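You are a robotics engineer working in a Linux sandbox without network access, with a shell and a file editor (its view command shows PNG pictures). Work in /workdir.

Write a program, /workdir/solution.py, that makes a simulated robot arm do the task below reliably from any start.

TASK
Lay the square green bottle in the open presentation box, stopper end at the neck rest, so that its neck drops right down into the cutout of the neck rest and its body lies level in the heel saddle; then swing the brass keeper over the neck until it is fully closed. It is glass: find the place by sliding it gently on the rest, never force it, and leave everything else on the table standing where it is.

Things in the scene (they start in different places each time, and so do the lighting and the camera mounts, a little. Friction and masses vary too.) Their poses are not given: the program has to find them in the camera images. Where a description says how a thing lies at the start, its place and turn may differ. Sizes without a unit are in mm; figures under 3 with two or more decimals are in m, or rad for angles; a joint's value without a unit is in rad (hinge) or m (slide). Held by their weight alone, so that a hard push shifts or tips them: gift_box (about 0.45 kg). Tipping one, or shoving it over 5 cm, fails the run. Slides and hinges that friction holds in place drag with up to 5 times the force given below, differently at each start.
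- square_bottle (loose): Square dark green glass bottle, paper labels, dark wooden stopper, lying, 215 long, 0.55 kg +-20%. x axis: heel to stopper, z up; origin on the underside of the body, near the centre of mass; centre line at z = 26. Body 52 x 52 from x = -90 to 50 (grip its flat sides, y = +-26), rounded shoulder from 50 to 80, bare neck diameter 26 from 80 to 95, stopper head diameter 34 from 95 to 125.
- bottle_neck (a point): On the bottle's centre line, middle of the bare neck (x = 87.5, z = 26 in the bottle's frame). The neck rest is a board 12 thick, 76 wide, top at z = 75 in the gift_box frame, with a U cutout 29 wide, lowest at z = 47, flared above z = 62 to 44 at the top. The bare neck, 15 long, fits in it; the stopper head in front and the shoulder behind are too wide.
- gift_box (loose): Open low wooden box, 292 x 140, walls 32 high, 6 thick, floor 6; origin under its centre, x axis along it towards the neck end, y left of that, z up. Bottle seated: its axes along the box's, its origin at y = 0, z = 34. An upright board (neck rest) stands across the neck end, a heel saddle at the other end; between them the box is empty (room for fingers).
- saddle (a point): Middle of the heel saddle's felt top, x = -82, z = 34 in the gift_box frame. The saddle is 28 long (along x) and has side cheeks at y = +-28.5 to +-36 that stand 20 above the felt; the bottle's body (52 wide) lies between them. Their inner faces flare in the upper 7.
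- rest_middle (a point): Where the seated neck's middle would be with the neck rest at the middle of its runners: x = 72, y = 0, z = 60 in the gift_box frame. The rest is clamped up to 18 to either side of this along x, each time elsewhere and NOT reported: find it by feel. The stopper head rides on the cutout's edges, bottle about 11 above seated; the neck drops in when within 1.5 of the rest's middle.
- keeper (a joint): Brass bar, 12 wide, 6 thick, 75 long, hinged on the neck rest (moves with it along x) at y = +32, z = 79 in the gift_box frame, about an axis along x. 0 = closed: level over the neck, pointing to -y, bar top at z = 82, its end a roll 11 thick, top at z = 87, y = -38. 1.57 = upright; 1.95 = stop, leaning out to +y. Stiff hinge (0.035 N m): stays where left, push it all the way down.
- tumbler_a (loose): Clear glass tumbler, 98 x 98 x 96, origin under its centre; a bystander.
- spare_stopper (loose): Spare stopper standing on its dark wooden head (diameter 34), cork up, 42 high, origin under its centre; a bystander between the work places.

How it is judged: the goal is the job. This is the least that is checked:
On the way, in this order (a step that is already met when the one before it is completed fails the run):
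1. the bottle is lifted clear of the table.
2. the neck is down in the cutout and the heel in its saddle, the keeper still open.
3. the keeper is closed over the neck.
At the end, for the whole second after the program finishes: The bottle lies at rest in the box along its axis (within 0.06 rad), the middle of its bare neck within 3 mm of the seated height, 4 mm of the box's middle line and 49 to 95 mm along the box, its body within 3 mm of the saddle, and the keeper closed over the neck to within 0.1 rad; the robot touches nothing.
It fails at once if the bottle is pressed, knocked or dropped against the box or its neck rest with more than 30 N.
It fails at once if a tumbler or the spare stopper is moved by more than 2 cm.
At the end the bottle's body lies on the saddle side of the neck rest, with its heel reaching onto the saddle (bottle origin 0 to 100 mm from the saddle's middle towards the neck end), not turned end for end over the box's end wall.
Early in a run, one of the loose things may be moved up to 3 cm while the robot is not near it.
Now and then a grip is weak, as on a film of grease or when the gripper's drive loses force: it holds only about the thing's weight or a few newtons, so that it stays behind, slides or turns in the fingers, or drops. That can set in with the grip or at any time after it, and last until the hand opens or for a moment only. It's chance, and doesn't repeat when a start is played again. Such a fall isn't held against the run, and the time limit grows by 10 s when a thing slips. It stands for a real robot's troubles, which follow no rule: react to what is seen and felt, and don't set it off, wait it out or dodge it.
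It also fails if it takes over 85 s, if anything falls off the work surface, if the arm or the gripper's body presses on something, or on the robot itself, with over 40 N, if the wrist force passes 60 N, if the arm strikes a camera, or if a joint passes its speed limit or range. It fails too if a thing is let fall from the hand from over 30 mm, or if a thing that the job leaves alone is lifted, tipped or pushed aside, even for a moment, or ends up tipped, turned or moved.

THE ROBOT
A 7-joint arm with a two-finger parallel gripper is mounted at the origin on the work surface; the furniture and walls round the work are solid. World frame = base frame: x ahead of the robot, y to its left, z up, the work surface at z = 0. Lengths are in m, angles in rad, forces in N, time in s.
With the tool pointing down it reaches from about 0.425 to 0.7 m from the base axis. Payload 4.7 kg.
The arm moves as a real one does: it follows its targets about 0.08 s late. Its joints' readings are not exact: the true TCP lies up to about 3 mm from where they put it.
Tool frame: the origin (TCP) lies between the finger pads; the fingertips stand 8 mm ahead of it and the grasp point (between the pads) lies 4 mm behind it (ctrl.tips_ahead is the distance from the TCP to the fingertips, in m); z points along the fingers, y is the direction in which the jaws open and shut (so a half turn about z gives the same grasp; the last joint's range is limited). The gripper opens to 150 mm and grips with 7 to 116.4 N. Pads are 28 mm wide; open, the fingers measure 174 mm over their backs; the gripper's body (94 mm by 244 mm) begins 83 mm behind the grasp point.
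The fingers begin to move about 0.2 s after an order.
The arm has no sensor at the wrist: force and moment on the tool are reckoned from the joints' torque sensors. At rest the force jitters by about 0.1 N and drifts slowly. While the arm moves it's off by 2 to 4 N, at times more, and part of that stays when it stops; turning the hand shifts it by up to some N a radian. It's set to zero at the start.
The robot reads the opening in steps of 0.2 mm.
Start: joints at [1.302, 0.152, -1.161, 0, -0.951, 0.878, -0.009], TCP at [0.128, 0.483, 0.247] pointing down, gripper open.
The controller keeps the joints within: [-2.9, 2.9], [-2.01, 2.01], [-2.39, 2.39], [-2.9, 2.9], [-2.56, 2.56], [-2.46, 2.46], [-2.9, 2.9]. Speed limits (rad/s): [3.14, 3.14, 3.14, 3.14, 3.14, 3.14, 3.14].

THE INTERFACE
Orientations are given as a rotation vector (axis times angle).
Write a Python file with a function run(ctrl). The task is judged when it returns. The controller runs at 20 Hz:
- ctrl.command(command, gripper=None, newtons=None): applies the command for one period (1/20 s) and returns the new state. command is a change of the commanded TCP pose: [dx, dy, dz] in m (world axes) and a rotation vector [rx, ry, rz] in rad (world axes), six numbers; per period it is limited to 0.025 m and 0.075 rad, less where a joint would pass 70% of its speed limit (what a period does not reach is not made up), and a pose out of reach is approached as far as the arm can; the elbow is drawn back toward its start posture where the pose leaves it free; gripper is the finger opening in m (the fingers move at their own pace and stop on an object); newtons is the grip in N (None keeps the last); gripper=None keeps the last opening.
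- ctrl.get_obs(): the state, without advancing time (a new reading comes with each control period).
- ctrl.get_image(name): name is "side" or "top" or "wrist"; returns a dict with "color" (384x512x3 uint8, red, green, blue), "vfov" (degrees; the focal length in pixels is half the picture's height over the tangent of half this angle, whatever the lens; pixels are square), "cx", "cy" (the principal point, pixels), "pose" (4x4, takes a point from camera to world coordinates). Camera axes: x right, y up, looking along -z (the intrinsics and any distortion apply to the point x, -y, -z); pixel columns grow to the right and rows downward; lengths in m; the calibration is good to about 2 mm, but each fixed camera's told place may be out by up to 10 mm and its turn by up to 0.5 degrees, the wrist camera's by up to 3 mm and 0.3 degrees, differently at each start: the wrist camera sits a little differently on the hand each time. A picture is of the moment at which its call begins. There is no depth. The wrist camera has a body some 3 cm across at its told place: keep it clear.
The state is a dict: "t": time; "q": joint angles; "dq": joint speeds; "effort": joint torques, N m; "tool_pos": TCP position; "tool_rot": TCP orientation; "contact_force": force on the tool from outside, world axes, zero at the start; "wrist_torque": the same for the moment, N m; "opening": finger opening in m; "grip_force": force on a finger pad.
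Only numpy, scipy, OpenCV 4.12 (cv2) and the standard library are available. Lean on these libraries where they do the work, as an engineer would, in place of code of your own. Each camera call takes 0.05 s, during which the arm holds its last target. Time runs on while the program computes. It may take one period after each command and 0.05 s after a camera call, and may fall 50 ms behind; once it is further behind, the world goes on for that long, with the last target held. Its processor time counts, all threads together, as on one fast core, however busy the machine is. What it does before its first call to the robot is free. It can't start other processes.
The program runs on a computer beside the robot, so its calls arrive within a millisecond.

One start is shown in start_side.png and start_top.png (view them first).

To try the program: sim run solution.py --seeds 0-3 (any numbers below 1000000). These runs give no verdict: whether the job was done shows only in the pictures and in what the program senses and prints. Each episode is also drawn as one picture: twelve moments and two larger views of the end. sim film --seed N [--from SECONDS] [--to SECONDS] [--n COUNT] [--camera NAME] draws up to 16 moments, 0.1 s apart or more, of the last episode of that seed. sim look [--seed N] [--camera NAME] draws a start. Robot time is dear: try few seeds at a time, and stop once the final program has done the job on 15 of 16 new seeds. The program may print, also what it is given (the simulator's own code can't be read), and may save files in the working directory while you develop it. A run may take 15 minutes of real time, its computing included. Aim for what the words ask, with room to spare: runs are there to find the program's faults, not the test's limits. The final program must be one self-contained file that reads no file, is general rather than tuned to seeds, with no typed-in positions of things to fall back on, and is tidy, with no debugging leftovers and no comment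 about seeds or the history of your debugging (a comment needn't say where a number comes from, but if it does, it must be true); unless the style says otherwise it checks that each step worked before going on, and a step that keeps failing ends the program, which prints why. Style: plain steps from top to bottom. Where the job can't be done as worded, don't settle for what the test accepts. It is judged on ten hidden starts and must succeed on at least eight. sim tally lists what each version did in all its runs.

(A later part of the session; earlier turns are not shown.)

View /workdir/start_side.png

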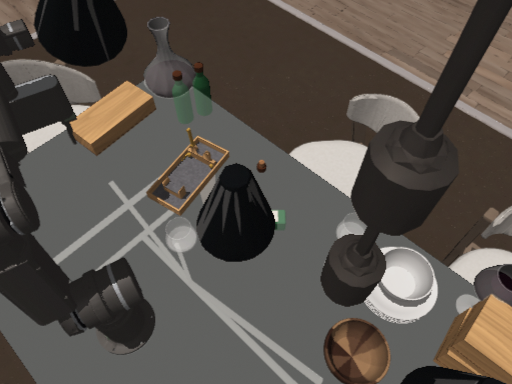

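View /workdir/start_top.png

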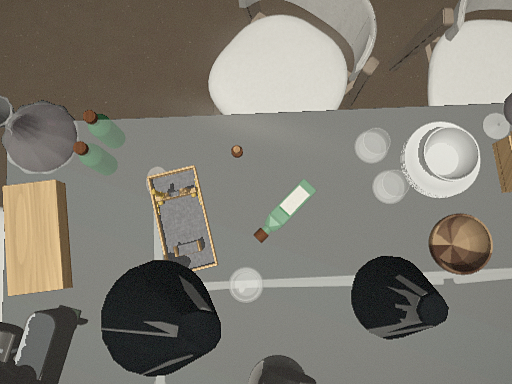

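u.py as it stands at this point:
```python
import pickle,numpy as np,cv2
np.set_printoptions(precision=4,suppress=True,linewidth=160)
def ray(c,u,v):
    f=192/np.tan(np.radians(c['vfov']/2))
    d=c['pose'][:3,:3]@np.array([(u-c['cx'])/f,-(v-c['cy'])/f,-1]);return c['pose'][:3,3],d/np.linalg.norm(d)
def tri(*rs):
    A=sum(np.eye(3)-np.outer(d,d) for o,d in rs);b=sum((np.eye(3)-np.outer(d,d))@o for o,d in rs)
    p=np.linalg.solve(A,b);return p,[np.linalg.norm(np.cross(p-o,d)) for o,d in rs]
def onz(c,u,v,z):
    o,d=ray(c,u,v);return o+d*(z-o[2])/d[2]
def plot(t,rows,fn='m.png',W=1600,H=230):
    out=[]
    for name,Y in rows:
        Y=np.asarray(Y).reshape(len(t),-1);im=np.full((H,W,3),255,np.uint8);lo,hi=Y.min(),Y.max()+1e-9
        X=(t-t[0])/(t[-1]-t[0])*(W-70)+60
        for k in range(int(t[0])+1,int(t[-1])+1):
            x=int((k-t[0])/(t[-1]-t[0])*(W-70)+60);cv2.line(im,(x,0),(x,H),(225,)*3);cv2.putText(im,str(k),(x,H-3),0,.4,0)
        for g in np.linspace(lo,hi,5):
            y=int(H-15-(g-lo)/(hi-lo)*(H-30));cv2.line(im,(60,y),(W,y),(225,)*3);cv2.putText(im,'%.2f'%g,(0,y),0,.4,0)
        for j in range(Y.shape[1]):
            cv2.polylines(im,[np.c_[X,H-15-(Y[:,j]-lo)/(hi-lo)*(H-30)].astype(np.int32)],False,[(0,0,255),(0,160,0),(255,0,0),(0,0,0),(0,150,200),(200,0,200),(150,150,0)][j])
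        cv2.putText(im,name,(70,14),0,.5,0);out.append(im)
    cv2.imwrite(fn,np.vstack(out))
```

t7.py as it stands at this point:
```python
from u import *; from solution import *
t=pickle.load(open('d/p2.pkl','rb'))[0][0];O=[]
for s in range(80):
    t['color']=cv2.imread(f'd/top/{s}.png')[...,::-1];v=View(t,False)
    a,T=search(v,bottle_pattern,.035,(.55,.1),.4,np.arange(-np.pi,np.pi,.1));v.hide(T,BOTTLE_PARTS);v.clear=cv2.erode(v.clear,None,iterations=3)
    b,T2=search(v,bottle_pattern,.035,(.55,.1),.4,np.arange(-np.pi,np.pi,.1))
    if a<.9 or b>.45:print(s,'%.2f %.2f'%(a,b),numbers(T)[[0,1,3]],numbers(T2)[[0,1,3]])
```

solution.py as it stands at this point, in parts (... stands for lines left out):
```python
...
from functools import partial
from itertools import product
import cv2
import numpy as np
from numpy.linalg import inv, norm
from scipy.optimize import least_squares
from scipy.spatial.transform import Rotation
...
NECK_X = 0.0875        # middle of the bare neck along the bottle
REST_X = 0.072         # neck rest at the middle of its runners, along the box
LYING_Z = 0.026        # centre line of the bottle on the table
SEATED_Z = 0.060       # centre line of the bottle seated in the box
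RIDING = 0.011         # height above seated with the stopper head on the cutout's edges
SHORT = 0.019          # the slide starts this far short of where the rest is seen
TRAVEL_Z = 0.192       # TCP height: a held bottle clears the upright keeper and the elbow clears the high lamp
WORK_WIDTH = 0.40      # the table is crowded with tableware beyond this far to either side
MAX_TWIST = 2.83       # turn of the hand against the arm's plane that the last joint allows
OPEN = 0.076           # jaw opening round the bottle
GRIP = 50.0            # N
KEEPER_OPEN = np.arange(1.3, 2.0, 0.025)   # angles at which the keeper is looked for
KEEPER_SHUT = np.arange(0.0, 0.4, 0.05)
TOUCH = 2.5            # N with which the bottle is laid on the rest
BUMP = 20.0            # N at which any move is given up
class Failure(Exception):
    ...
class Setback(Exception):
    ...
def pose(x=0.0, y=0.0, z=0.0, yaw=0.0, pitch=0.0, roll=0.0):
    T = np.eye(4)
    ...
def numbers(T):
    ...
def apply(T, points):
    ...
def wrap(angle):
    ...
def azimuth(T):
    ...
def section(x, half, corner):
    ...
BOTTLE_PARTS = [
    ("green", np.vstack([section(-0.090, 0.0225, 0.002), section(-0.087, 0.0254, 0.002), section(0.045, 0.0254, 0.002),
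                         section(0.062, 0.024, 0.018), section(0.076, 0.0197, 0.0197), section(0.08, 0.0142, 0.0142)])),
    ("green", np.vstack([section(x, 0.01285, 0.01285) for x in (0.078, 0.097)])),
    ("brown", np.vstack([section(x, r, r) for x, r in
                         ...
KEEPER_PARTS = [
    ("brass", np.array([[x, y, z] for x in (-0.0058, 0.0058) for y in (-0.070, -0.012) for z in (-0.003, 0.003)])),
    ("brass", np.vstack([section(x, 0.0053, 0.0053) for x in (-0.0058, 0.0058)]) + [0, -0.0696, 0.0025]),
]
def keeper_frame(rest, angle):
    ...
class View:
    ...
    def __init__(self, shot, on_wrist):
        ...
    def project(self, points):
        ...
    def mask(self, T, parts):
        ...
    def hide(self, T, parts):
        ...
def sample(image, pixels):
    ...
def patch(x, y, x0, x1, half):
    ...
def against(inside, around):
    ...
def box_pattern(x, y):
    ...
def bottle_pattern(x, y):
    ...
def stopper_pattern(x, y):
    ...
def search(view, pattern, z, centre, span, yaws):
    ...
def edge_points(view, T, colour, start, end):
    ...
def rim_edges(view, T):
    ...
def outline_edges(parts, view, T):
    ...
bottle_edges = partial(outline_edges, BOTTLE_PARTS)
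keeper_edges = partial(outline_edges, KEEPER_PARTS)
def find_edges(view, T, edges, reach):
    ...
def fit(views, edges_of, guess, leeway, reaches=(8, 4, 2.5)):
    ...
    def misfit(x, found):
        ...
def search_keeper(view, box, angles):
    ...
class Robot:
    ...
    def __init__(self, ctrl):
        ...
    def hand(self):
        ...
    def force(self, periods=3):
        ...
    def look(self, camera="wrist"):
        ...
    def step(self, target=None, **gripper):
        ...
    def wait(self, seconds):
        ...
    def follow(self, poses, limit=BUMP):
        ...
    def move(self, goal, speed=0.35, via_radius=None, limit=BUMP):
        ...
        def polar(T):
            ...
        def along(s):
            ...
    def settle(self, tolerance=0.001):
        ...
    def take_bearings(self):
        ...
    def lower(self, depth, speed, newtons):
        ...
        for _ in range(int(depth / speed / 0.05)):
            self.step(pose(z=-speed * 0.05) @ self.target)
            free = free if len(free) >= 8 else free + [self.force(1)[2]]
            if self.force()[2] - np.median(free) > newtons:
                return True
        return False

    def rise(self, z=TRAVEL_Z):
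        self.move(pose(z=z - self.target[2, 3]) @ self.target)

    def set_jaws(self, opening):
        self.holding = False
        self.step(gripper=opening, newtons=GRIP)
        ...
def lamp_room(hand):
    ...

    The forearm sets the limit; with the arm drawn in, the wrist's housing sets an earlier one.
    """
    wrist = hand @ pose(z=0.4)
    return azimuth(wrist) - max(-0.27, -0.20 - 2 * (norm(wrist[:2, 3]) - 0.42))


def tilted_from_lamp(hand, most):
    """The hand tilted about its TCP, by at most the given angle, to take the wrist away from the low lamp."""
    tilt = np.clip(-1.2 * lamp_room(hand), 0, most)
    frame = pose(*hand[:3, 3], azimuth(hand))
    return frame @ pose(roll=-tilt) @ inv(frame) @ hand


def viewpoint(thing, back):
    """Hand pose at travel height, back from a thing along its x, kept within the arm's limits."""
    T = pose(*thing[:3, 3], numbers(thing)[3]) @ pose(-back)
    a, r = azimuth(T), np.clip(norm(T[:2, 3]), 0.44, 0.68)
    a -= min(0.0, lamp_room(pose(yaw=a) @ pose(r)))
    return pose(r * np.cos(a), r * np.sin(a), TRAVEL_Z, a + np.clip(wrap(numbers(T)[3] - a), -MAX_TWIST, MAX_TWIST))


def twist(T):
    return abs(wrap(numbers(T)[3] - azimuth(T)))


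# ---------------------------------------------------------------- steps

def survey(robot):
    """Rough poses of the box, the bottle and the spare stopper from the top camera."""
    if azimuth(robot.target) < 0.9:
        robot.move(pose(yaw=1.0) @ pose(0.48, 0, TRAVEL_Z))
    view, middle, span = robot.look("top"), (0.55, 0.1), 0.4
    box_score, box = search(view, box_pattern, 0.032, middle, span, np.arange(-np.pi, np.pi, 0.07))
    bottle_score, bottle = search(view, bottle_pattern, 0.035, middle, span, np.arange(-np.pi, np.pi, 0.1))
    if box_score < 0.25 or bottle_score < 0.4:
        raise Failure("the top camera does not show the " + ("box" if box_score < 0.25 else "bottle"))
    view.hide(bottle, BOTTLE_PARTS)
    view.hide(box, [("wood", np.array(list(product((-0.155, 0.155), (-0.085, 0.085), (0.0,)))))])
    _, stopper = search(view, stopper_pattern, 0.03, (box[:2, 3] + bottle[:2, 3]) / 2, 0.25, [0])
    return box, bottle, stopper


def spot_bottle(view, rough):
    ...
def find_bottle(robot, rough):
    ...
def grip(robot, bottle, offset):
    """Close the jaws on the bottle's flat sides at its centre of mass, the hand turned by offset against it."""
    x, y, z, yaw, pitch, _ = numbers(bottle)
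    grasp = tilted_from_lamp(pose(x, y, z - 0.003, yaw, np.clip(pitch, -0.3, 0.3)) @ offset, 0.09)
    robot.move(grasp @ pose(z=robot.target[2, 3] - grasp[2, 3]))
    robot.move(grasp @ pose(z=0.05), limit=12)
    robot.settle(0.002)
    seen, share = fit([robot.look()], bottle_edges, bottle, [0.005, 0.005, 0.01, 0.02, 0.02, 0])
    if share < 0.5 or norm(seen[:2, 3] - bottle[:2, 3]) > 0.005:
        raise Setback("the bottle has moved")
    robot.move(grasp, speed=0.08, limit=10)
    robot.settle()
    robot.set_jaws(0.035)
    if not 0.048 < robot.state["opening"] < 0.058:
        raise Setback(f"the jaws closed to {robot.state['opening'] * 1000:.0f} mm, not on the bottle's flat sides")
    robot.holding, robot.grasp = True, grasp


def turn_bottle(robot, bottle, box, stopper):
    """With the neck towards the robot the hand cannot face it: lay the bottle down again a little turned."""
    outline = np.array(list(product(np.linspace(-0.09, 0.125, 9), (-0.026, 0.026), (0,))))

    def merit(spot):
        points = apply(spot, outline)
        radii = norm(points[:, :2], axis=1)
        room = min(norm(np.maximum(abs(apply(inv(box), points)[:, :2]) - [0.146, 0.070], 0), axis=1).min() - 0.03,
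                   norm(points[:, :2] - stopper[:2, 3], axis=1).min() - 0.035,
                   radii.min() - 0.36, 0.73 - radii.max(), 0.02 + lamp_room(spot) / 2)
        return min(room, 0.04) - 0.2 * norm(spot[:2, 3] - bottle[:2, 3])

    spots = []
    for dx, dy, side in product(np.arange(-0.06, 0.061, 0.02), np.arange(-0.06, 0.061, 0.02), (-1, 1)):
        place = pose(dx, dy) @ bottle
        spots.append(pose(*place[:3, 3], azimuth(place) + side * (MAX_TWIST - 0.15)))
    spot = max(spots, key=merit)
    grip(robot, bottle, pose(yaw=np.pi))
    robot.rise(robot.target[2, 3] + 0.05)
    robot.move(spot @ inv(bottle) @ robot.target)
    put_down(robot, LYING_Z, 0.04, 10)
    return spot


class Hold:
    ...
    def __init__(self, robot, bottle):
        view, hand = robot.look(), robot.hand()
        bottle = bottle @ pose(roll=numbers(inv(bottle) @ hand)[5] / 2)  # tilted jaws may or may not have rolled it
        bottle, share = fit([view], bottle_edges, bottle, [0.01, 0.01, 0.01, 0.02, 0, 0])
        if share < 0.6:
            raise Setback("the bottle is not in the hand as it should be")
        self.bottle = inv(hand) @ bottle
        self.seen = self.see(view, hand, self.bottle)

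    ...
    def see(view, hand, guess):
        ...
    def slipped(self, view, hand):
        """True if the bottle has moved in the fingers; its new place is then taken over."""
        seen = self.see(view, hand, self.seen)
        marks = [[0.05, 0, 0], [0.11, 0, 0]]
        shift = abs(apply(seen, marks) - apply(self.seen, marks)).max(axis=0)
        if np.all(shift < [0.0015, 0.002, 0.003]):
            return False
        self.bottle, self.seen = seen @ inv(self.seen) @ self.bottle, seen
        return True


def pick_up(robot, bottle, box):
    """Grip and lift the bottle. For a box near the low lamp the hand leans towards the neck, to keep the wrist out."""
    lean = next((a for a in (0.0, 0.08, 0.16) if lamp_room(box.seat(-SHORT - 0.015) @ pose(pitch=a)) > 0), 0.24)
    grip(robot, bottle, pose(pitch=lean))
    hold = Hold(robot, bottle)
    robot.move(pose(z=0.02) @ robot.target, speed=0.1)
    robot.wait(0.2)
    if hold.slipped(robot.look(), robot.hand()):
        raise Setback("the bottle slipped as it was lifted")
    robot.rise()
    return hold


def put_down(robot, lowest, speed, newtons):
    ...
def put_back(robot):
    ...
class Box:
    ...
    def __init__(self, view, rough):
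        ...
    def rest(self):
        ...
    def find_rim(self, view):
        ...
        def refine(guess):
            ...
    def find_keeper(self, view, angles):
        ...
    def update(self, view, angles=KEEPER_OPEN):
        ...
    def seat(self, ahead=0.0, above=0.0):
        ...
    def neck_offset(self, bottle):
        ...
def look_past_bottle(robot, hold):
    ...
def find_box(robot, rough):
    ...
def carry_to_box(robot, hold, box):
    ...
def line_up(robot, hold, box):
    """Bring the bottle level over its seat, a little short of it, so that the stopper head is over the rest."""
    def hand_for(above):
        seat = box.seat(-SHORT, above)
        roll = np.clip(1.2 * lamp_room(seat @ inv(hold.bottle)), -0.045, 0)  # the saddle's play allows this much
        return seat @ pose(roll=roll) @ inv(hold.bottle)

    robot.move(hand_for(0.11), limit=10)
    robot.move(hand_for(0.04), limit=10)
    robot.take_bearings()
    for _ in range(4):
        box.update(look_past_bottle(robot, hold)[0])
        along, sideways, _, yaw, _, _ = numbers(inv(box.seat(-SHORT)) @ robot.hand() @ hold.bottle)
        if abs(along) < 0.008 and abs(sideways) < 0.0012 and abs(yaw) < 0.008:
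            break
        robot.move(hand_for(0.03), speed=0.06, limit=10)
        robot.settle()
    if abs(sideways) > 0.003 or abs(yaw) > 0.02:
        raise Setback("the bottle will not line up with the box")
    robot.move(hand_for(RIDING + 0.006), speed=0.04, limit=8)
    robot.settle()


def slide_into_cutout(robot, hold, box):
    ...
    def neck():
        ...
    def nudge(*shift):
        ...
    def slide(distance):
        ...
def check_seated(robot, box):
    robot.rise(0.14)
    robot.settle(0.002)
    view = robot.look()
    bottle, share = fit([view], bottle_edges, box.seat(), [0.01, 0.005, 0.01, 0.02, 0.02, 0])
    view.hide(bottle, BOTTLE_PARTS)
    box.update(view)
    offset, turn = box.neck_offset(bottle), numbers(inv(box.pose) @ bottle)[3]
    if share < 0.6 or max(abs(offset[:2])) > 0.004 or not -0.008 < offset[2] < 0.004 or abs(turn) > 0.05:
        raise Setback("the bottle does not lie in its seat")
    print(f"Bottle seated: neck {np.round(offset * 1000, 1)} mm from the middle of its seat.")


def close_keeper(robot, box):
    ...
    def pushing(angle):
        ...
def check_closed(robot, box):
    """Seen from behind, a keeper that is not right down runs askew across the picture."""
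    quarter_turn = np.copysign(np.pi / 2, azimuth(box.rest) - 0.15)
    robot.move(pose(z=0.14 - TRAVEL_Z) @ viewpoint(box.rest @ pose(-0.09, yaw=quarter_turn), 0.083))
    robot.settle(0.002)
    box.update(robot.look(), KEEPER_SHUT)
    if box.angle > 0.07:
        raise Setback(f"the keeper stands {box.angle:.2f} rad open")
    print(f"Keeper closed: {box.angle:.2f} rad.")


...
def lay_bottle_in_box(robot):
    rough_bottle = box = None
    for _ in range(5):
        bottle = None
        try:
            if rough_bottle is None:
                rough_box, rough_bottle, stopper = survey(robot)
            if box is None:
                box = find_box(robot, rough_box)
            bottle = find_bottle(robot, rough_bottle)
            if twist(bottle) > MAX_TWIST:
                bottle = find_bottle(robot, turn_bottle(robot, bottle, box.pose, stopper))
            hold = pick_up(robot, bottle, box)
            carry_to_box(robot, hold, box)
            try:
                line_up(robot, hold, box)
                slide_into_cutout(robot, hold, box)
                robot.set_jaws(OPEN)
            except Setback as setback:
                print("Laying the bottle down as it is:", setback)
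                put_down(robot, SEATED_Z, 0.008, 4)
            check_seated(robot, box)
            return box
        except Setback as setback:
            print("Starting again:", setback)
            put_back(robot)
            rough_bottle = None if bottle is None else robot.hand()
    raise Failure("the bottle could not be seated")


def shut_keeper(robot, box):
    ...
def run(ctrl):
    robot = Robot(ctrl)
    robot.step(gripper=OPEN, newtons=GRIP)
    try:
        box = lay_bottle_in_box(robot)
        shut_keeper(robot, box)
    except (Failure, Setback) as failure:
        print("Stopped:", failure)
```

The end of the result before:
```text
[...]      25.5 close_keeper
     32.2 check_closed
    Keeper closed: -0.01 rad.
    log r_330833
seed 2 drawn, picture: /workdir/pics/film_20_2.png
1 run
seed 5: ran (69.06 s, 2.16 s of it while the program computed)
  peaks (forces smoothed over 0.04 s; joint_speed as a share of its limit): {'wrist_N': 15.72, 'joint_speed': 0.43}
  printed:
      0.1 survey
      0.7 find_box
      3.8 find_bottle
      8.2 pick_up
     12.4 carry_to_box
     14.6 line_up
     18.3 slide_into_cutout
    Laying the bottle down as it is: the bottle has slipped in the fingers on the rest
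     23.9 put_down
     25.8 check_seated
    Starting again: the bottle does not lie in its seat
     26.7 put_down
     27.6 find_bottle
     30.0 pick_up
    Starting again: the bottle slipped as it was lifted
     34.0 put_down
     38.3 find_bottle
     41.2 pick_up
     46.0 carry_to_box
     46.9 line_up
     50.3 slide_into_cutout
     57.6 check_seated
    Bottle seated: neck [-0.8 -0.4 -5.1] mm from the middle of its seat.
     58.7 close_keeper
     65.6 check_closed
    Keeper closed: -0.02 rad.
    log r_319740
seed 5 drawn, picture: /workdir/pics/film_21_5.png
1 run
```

```bash
cd /workdir; cat > t14.py <<'E'
from u import *; from solution import *; import sys
D,L=pickle.load(open('d/r_319740.pkl','rb'))
for i in range(9,len(D)):
  o=D[i]['obs'];T=pose(*o['tool_pos']);T[:3,:3]=Rotation.from_rotvec(o['tool_rot']).as_matrix();T=T@pose(yaw=np.pi,roll=np.pi)
  for f in D[i].get('fits',[]):
    if f[0]=='bot':print(i,round(o['t'],1),numbers(inv(T)@f[1]),round(f[2],2),numbers(f[1])[[2,4]],apply(inv(T)@f[1],[[.05,0,0],[.11,0,0]]).ravel()*1e3)
ims=[]
for f,a,b in (('r_324617',21.3,27.3),('r_352574',17.8,23.4),('r_344822',20.8,27.3),('r_319740',50.3,57.6)):
    L=[o for o in pickle.load(open(f'd/{f}.pkl','rb'))[1] if a<=o['t']<=b];g=lambda k:np.array([o[k] for o in L]);t=g('t');p=g('tool_pos');c=g('cmd')
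    plot(t,[('x',np.c_[c[:,0],p[:,0]]*1e3),('z',np.c_[c[:,2],p[:,2]]*1e3),('F',g('contact_force'))],W=900,H=190);ims.append(cv2.imread('m.png'))
cv2.imwrite('m.png',np.vstack([np.hstack(ims[:2]),np.hstack(ims[2:])]))
E
python3 t14.py
```

View /workdir/m.png

```text
9 17.4 [-0.0005 -0.0007 -0.0002  0.      0.0061 -0.0012] 0.97 [0.0879 0.0064] [ 49.5065  -0.6812  -0.5345 109.5054  -0.68    -0.9006]
10 23.9 [-0.0013 -0.0011 -0.012  -0.0006 -0.0481 -0.0013] 0.97 [ 0.0613 -0.0409] [ 48.6189  -1.1001  -9.6345 108.5495  -1.1354  -6.7495]
11 26.6 [-0.0061  0.0013 -0.083   0.0004 -0.0304 -0.0008] 0.98 [ 0.0584 -0.0315] [ 43.8536   1.3474 -81.5137 103.8259   1.3695 -79.6884]
12 28.9 [ 0.0448  0.0026 -0.1317  0.0007 -0.0112  0.0002] 0.96 [ 0.0602 -0.0097] [  94.7768    2.6866 -131.1176  154.773     2.7313 -130.4473]
13 30.0 [-0.0006 -0.0012 -0.1301 -0.0039 -0.0348  0.001 ] 0.94 [ 0.0601 -0.0361] [  49.3862   -1.3831 -128.3443  109.3495   -1.6199 -126.2595]
14 31.4 [ 0.0013 -0.0013 -0.0507 -0.0044 -0.0285  0.0002] 0.98 [ 0.0568 -0.0653] [ 51.2368  -1.5592 -49.2665 111.2119  -1.8239 -47.5576]
15 33.1 [ 0.0009 -0.0011  0.005  -0.0017  0.0009  0.0005] 0.93 [ 0.062  -0.0361] [ 50.9219  -1.1721   4.9408 110.9218  -1.2746   4.8866]
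15 33.1 [ 0.0012 -0.0011  0.0018 -0.0015 -0.0276  0.0005] 0.97 [ 0.0589 -0.0646] [ 51.2122  -1.1773   3.2272 111.1892  -1.27     4.8835]
16 33.8 [ 0.0005 -0.0011 -0.0142 -0.0006 -0.0029  0.0006] 0.96 [ 0.0612 -0.0391] [ 50.5267  -1.1112 -14.0362 110.5264  -1.1456 -13.86  ]
17 39.6 [ 0.0509 -0.001  -0.1323 -0.0012 -0.0041  0.0001] 0.98 [ 0.0598 -0.0042] [ 100.9316   -1.0864 -132.0647  160.9311   -1.1554 -131.8159]
18 41.2 [-0.0011 -0.0015 -0.1294 -0.0025 -0.027  -0.    ] 0.91 [ 0.0603 -0.0273] [  48.8633   -1.6377 -128.0338  108.8413   -1.7875 -126.4155]
19 42.3 [ 0.0012 -0.001  -0.0501 -0.002  -0.02    0.0001] 0.98 [ 0.058  -0.0482] [ 51.239   -1.0699 -49.0615 111.2268  -1.1916 -47.8589]
20 44.6 [ 0.0007 -0.0011  0.0059 -0.0016  0.001   0.0004] 0.92 [ 0.0631 -0.0273] [ 50.6902  -1.1508   5.8021 110.6901  -1.245    5.7436]
20 44.6 [ 0.001  -0.0011  0.0028 -0.0014 -0.0256  0.0004] 0.97 [ 0.0601 -0.0538] [ 50.9765  -1.1625   4.1257 110.9568  -1.2484   5.6603]
21 45.3 [ 0.002  -0.0007  0.     -0.0022 -0.0541  0.0013] 0.93 [ 0.0754 -0.0838] [ 51.9549  -0.8301   2.7384 111.8671  -0.9602   5.9804]
22 46.9 [ 0.0011 -0.0013  0.0001 -0.0028 -0.0551  0.0003] 0.96 [ 0.1925 -0.0551] [ 51.0594  -1.4715   2.8162 110.9682  -1.6406   6.1184]
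23 48.8 [ 0.0003 -0.0011  0.0071 -0.0024  0.0055  0.0005] 0.92 [0.0996 0.0021] [ 50.3065  -1.1771   6.872  110.3054  -1.3204   6.5393]
24 49.5 [ 0.0005 -0.0008  0.005  -0.0012 -0.0134  0.0005] 0.97 [ 0.0862 -0.0138] [ 50.5133  -0.8739   5.6857 110.5079  -0.948    6.4904]
25 55.9 [ 0.001  -0.0012  0.0018 -0.0012 -0.0436  0.0002] 0.93 [ 0.0619 -0.0458] [ 50.9054  -1.249    3.9324 110.8484  -1.3229   6.5473]
26 58.6 [ 0.002  -0.0005 -0.0858 -0.0001  0.0027  0.0023] 0.98 [0.0532 0.006 ] [ 51.9885  -0.5409 -85.9267 111.9883  -0.5472 -86.0889]
```

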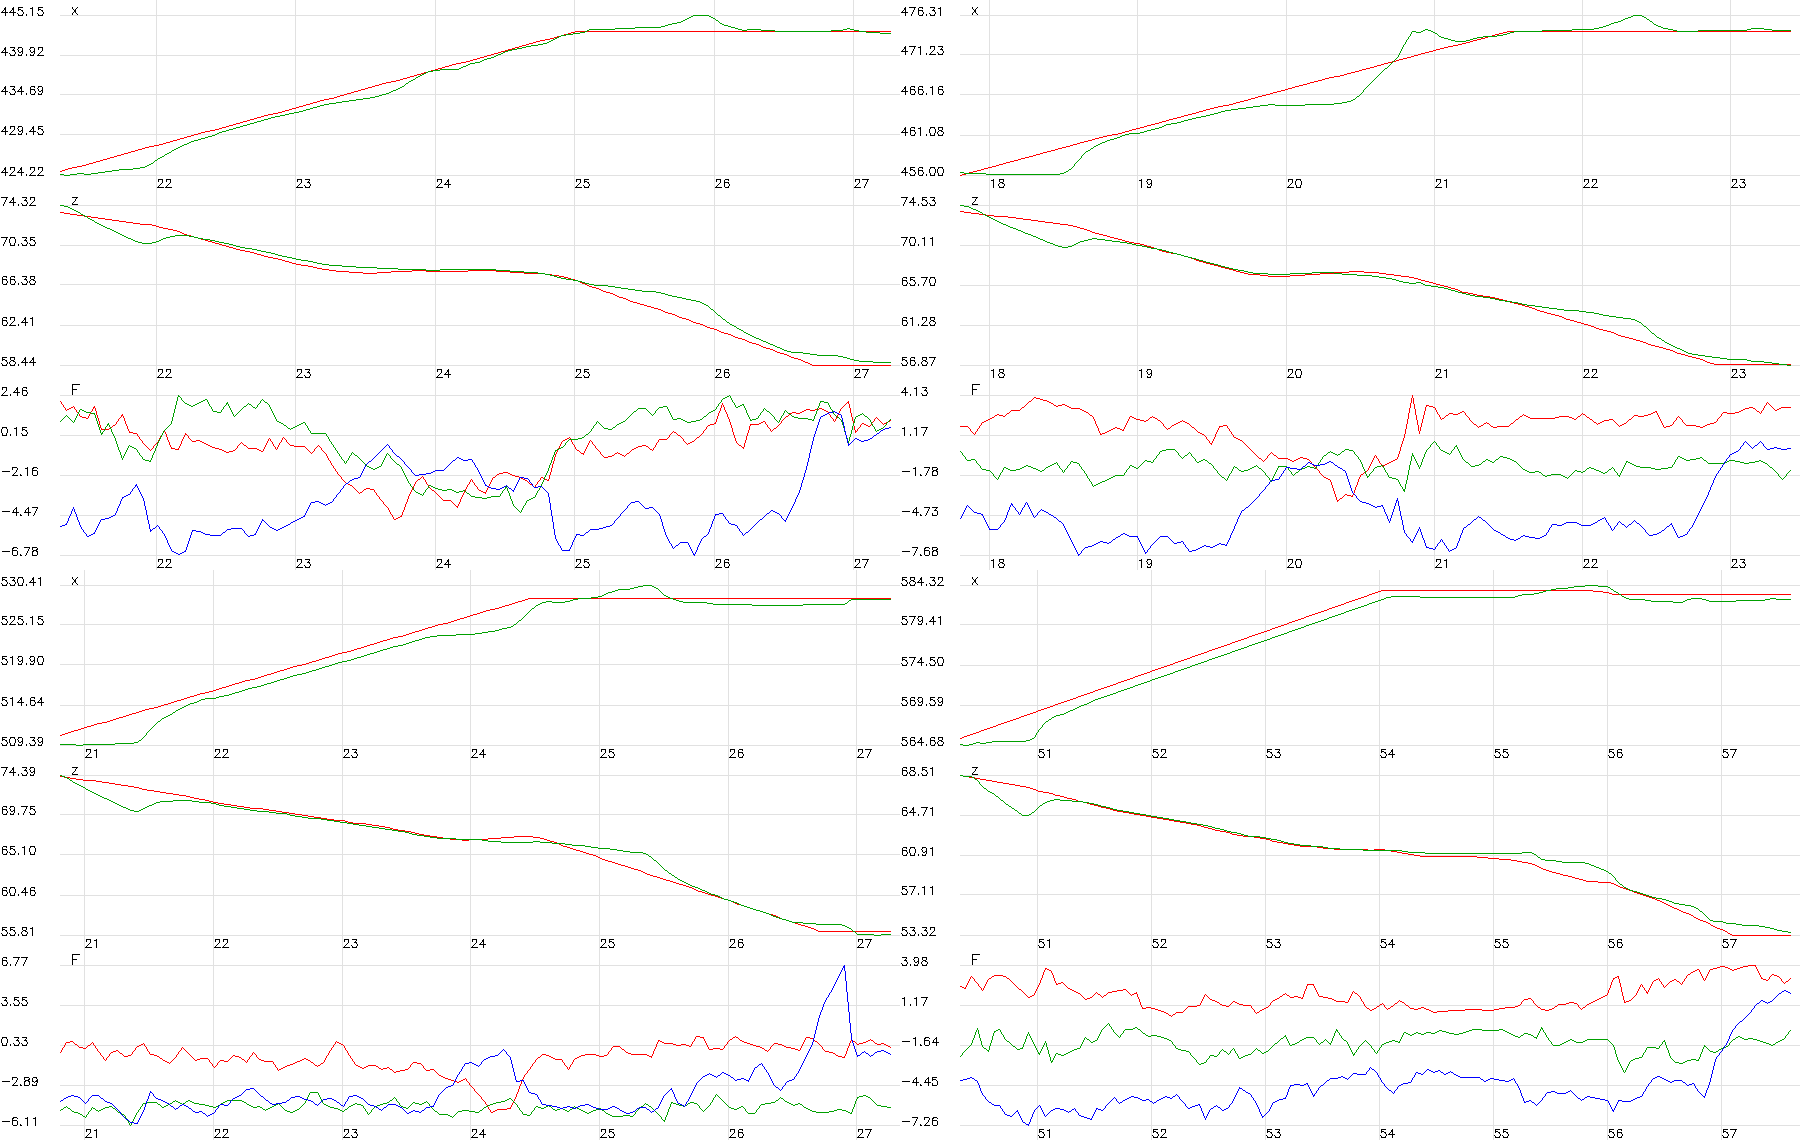

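```bash
cd /workdir; python3 - <<'E'
exec(open('ed.py').read())
rep('''        marks = [[0.05, 0, 0], [0.11, 0, 0]]
        shift = abs(apply(seen, marks) - apply(self.seen, marks)).max(axis=0)
        if np.all(shift < [0.0015, 0.002, 0.003]):''','''        if np.all(abs((seen - self.seen) @ [NECK_X, 0, 0, 1])[:3] < [0.002, 0.0025, 0.003]):''')
rep('''        bottle = bottle @ pose(roll=numbers(inv(bottle) @ hand)[5] / 2)  # tilted jaws may or may not have rolled it
        bottle, share = fit([view], bottle_edges, bottle, [0.01, 0.01, 0.01, 0.02, 0, 0])''','''        pitch_leeway = 0.0 if np.isclose(bottle[2, 3], LYING_Z) else 0.05  # on the table it is known to be level
        bottle = bottle @ pose(roll=numbers(inv(bottle) @ hand)[5] / 2)  # tilted jaws may or may not have rolled it
        bottle, share = fit([view], bottle_edges, bottle, [0.01, 0.01, 0.01, 0.02, pitch_leeway, 0])''')
rep("hand_for(0.11)","hand_for(0.125)")
rep("not -0.008 < offset[2]","not -0.01 < offset[2]")
rep("Seen from behind, a keeper that is not right down runs askew across the picture.","Seen aslant from the heel end, a keeper that is not right down runs askew in the picture.")
rep('''def tilted_from_lamp(hand, most):
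    """The hand tilted about its TCP, by at most the given angle, to take the wrist away from the low lamp."""
    tilt = np.clip(-1.2 * lamp_room(hand), 0, most)''','''def tilted_from_lamp(hand):
    """The hand tilted a little about its TCP where that is needed to take the wrist away from the low lamp."""
    tilt = np.clip(-1.2 * lamp_room(hand), 0, 0.09)''')
rep("@ offset, 0.09)","@ offset)")
rep('''def twist(T):
''','''def twist(T):
    """How far a hand facing along T would be turned against the arm's plane."""
''')
rep('''    view, middle, span = robot.look("top"), (0.55, 0.1), 0.4
''','''    view, middle, span = robot.look("top"), (0.5, 0.0), WORK_WIDTH
''')
s=s.replace("robot.rise(","robot.to_height(").replace("def rise(self","def to_height(self")
rep('''    rough_bottle = box = None
    for _ in range(5):''','''    """Find, take and seat the bottle; after a setback it is put down, found again and taken afresh."""
    rough_bottle = box = None
    for _ in range(6):''')
rep("    except (Failure, Setback) as failure:","    except (Failure, Setback) as failure:")
save()
E
awk 'length>120' solution.py; python3 t7.py; sim run solution.py --seeds 1000-1003
```

```text
29 0.72 0.28 [0.374  0.328  2.9584] [0.638  0.036  1.6584]
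41 0.80 0.21 [ 0.59    0.18   -1.4416] [ 0.342   0.216  -0.2416]
71 0.84 0.08 [ 0.454   0.156  -1.3416] [0.646  0.016  1.6584]
79 0.77 0.06 [0.478  0.012  1.6584] [0.486  0.088  0.4584]
seed 1000: ran (34.76 s, 0.41 s of it while the program computed)
  peaks (forces smoothed over 0.04 s; joint_speed as a share of its limit): {'wrist_N': 12.12, 'joint_speed': 0.38}
  printed:
    Bottle seated: neck [-0.2 -0.5 -3.6] mm from the middle of its seat.
    Keeper closed: -0.02 rad.
seed 1001: ran (53.77 s, 2.42 s of it while the program computed)
  peaks (forces smoothed over 0.04 s; joint_speed as a share of its limit): {'wrist_N': 6.13, 'joint_speed': 0.56}
  printed:
    Starting again: the bottle has moved
    Starting again: the wrist camera does not show the bottle where it was expected
    Starting again: the bottle has moved
    Starting again: the wrist camera does not show the bottle where it was expected
    Starting again: the bottle has moved
    Starting again: the wrist camera does not show the bottle where it was expected
    Stopped: the bottle could not be seated
seed 1002: ran (35.08 s, 0.43 s of it while the program computed)
  peaks (forces smoothed over 0.04 s; joint_speed as a share of its limit): {'wrist_N': 10.82, 'joint_speed': 0.42}
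  printed:
    Bottle seated: neck [ 0.1 -0.  -5.1] mm from the middle of its seat.
    Keeper closed: -0.03 rad.
seed 1003: ran (47.21 s, 1.41 s of it while the program computed)
  peaks (forces smoothed over 0.04 s; joint_speed as a share of its limit): {'wrist_N': 35.39, 'joint_speed': 0.42}
  printed:
    Starting again: the hand met something in its way
    Starting again: the hand met something in its way
    Starting again: the hand met something in its way
    Starting again: the hand met something in its way
    Starting again: the hand met something in its way
    Starting again: the hand met something in its way
    Stopped: the bottle could not be seated
seed 1000 drawn, picture: /workdir/pics/film_25_1000.png
seed 1001 drawn, picture: /workdir/pics/film_25_1001.png
seed 1002 drawn, picture: /workdir/pics/film_25_1002.png
seed 1003 drawn, picture: /workdir/pics/film_25_1003.png
4 run
```

View /workdir/pics/film_25_1001.png

View /workdir/pics/film_25_1003.png

```bash
cd /workdir; sim film --seed 1001 --from 6 --to 17 --n 12 --camera wrist; sim film --seed 1003 --from 5 --to 16 --n 12 --camera wrist;sim film --seed 1003 --from 5 --to 16 --n 12 --camera top
```

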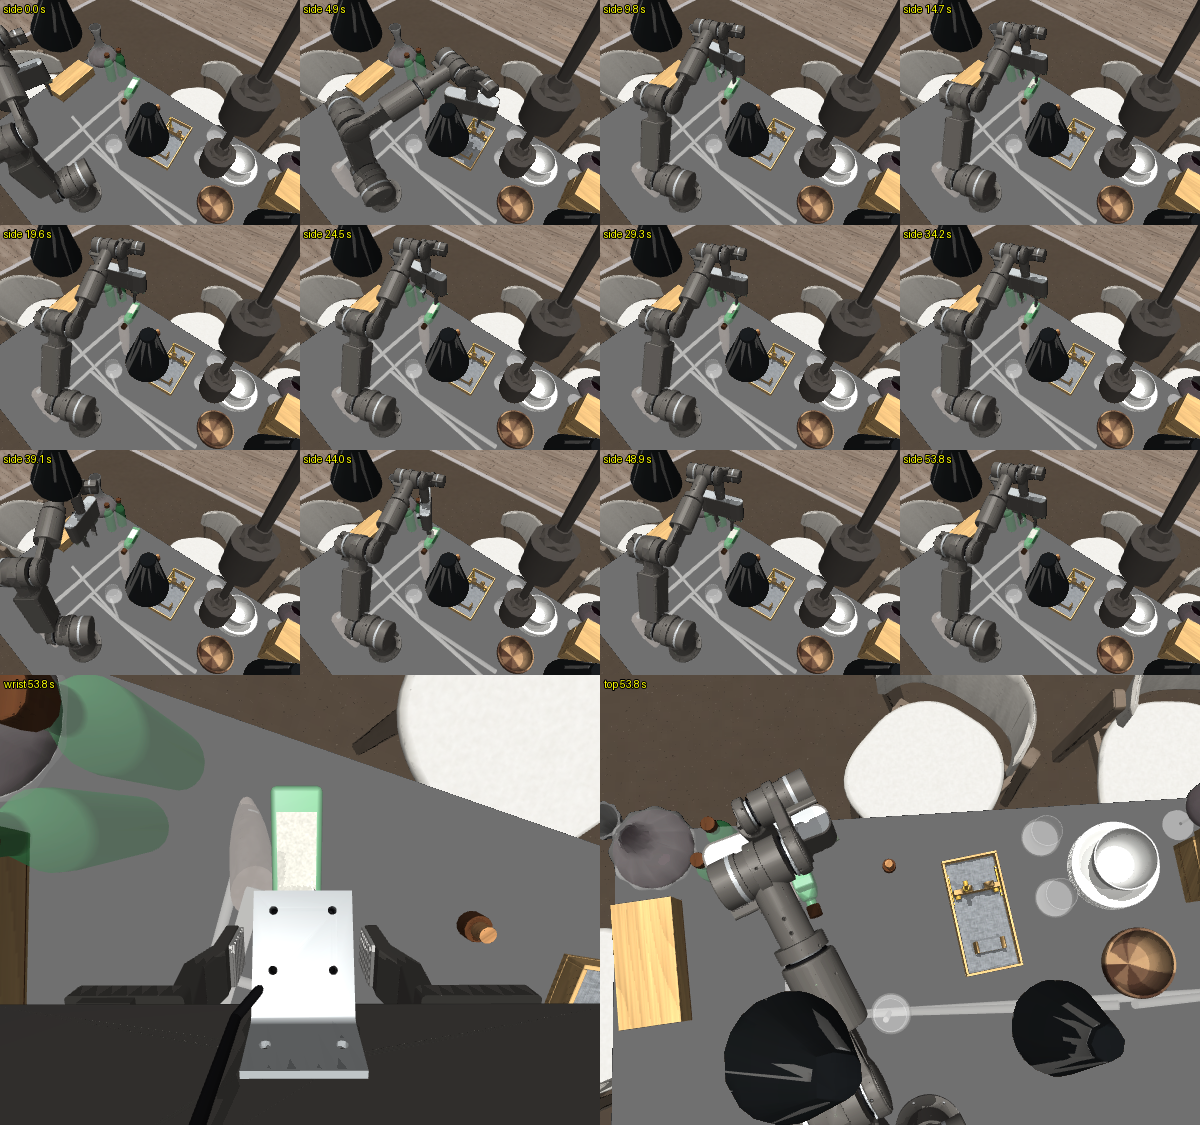

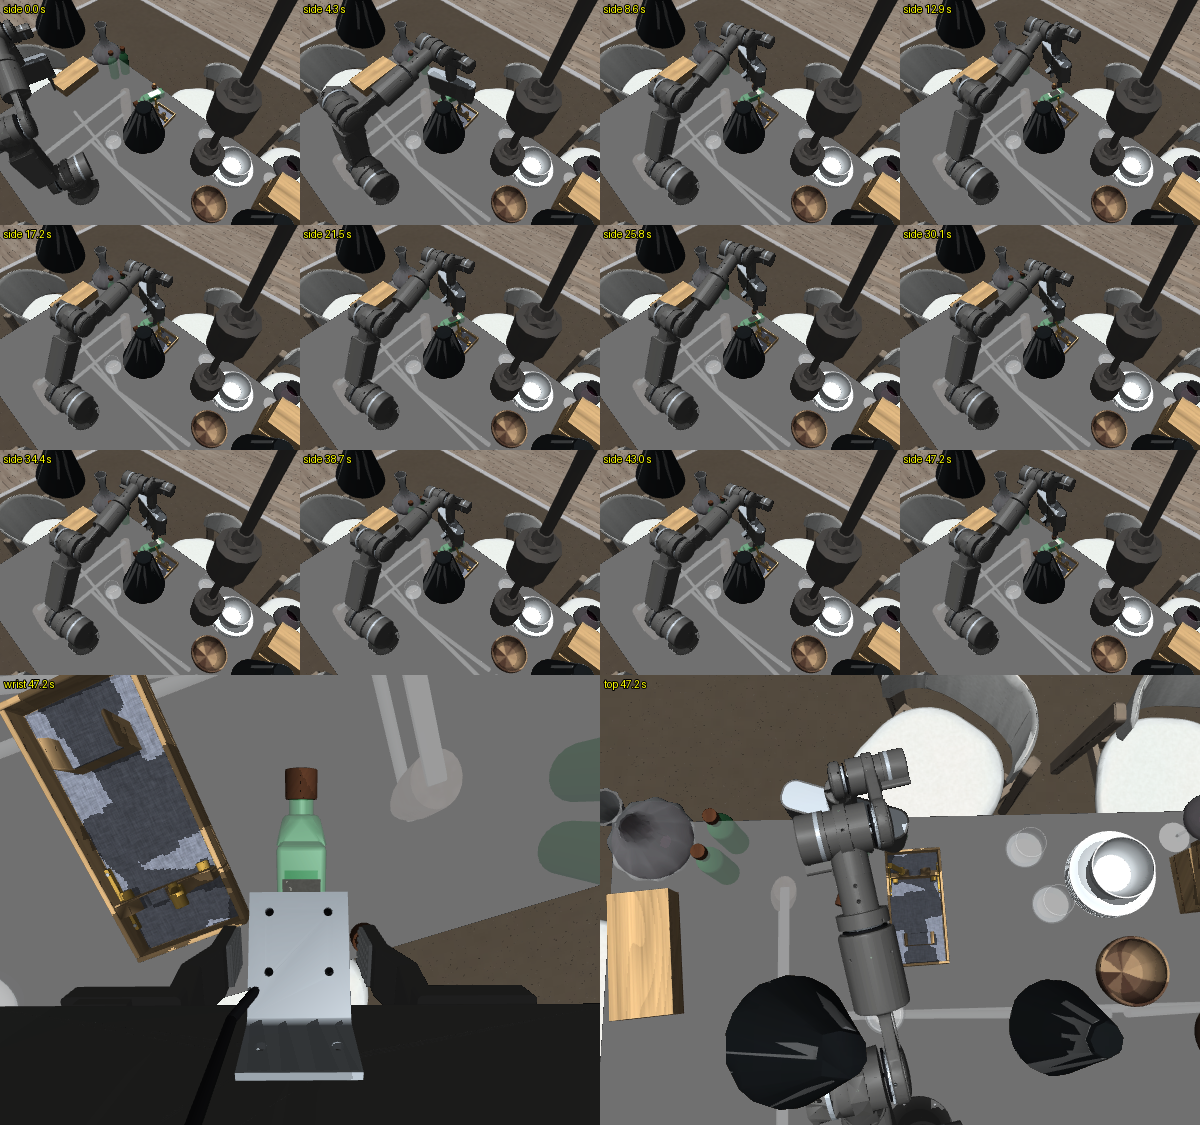

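```text
picture: /workdir/pics/part_3_1001.png
picture: /workdir/pics/part_4_1003.png
picture: /workdir/pics/part_5_1003.png
```

View /workdir/pics/part_4_1003.png

View /workdir/pics/part_5_1003.png

View /workdir/pics/part_3_1001.png

```bash
cd /workdir; sim look --seed 1003 --camera top; ls -t pics | head -1
```

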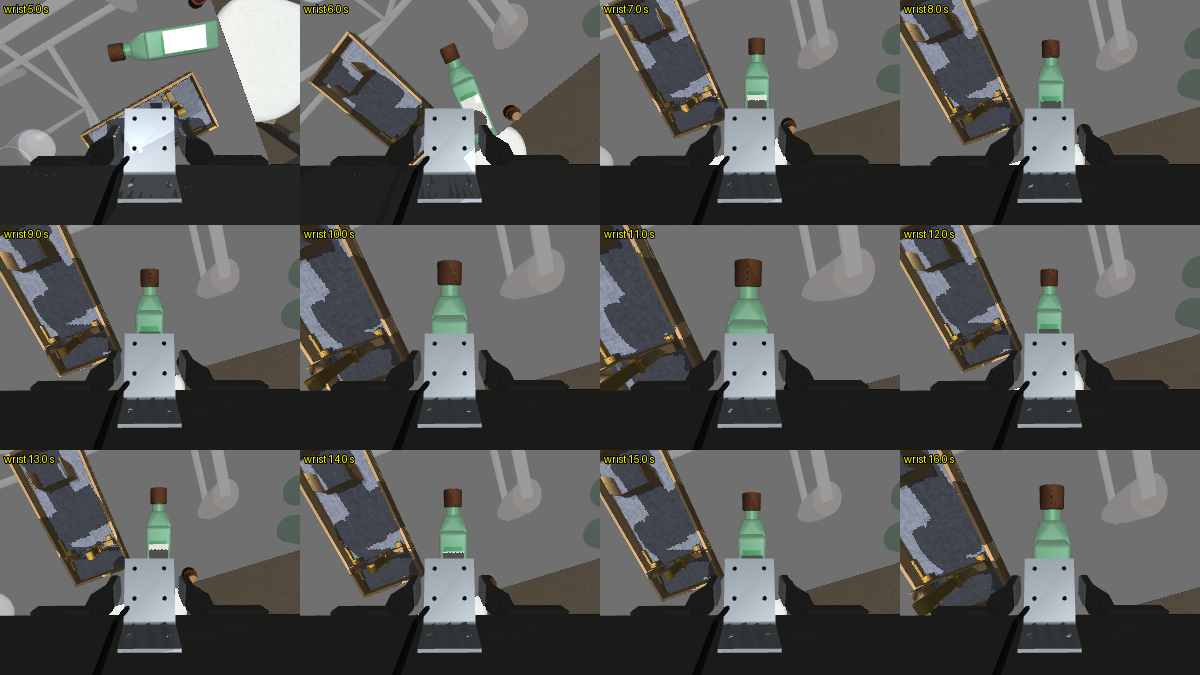

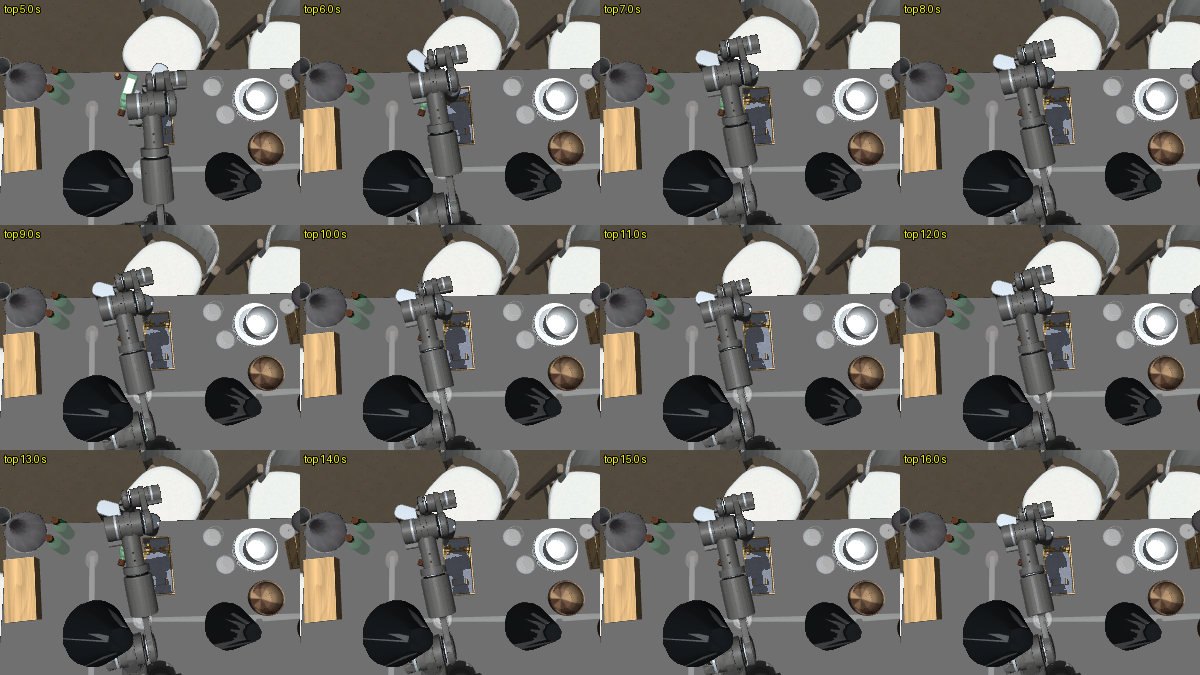

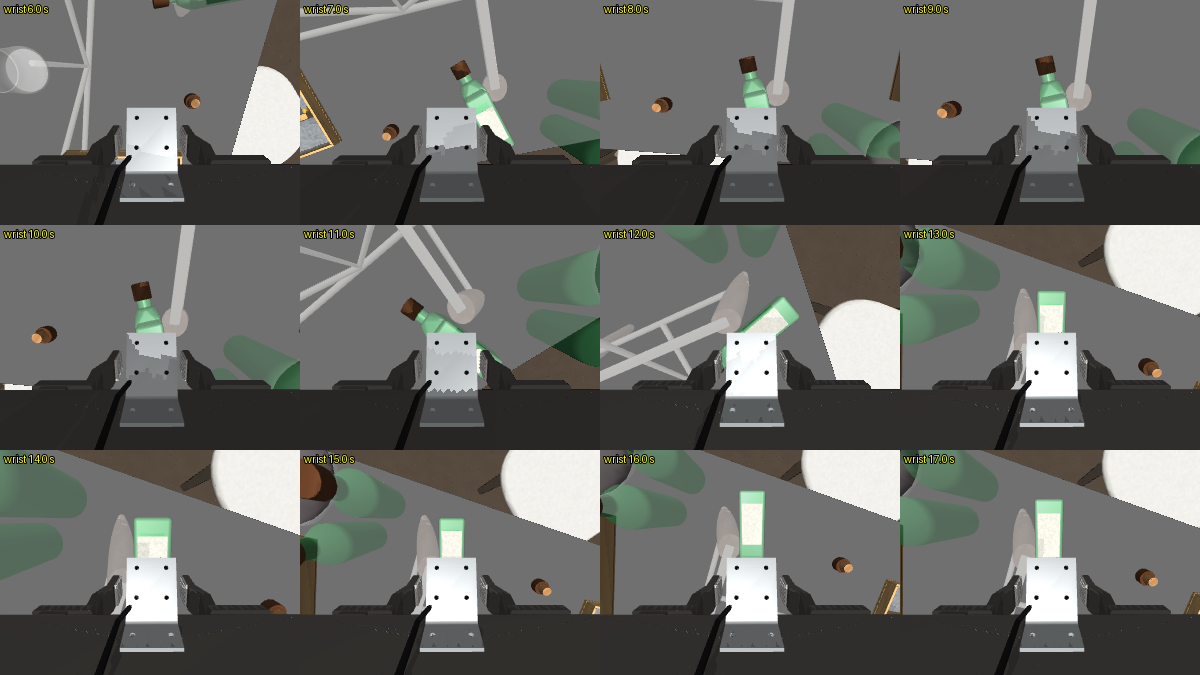

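```text
picture: /workdir/pics/look_88.png
look_88.png
```

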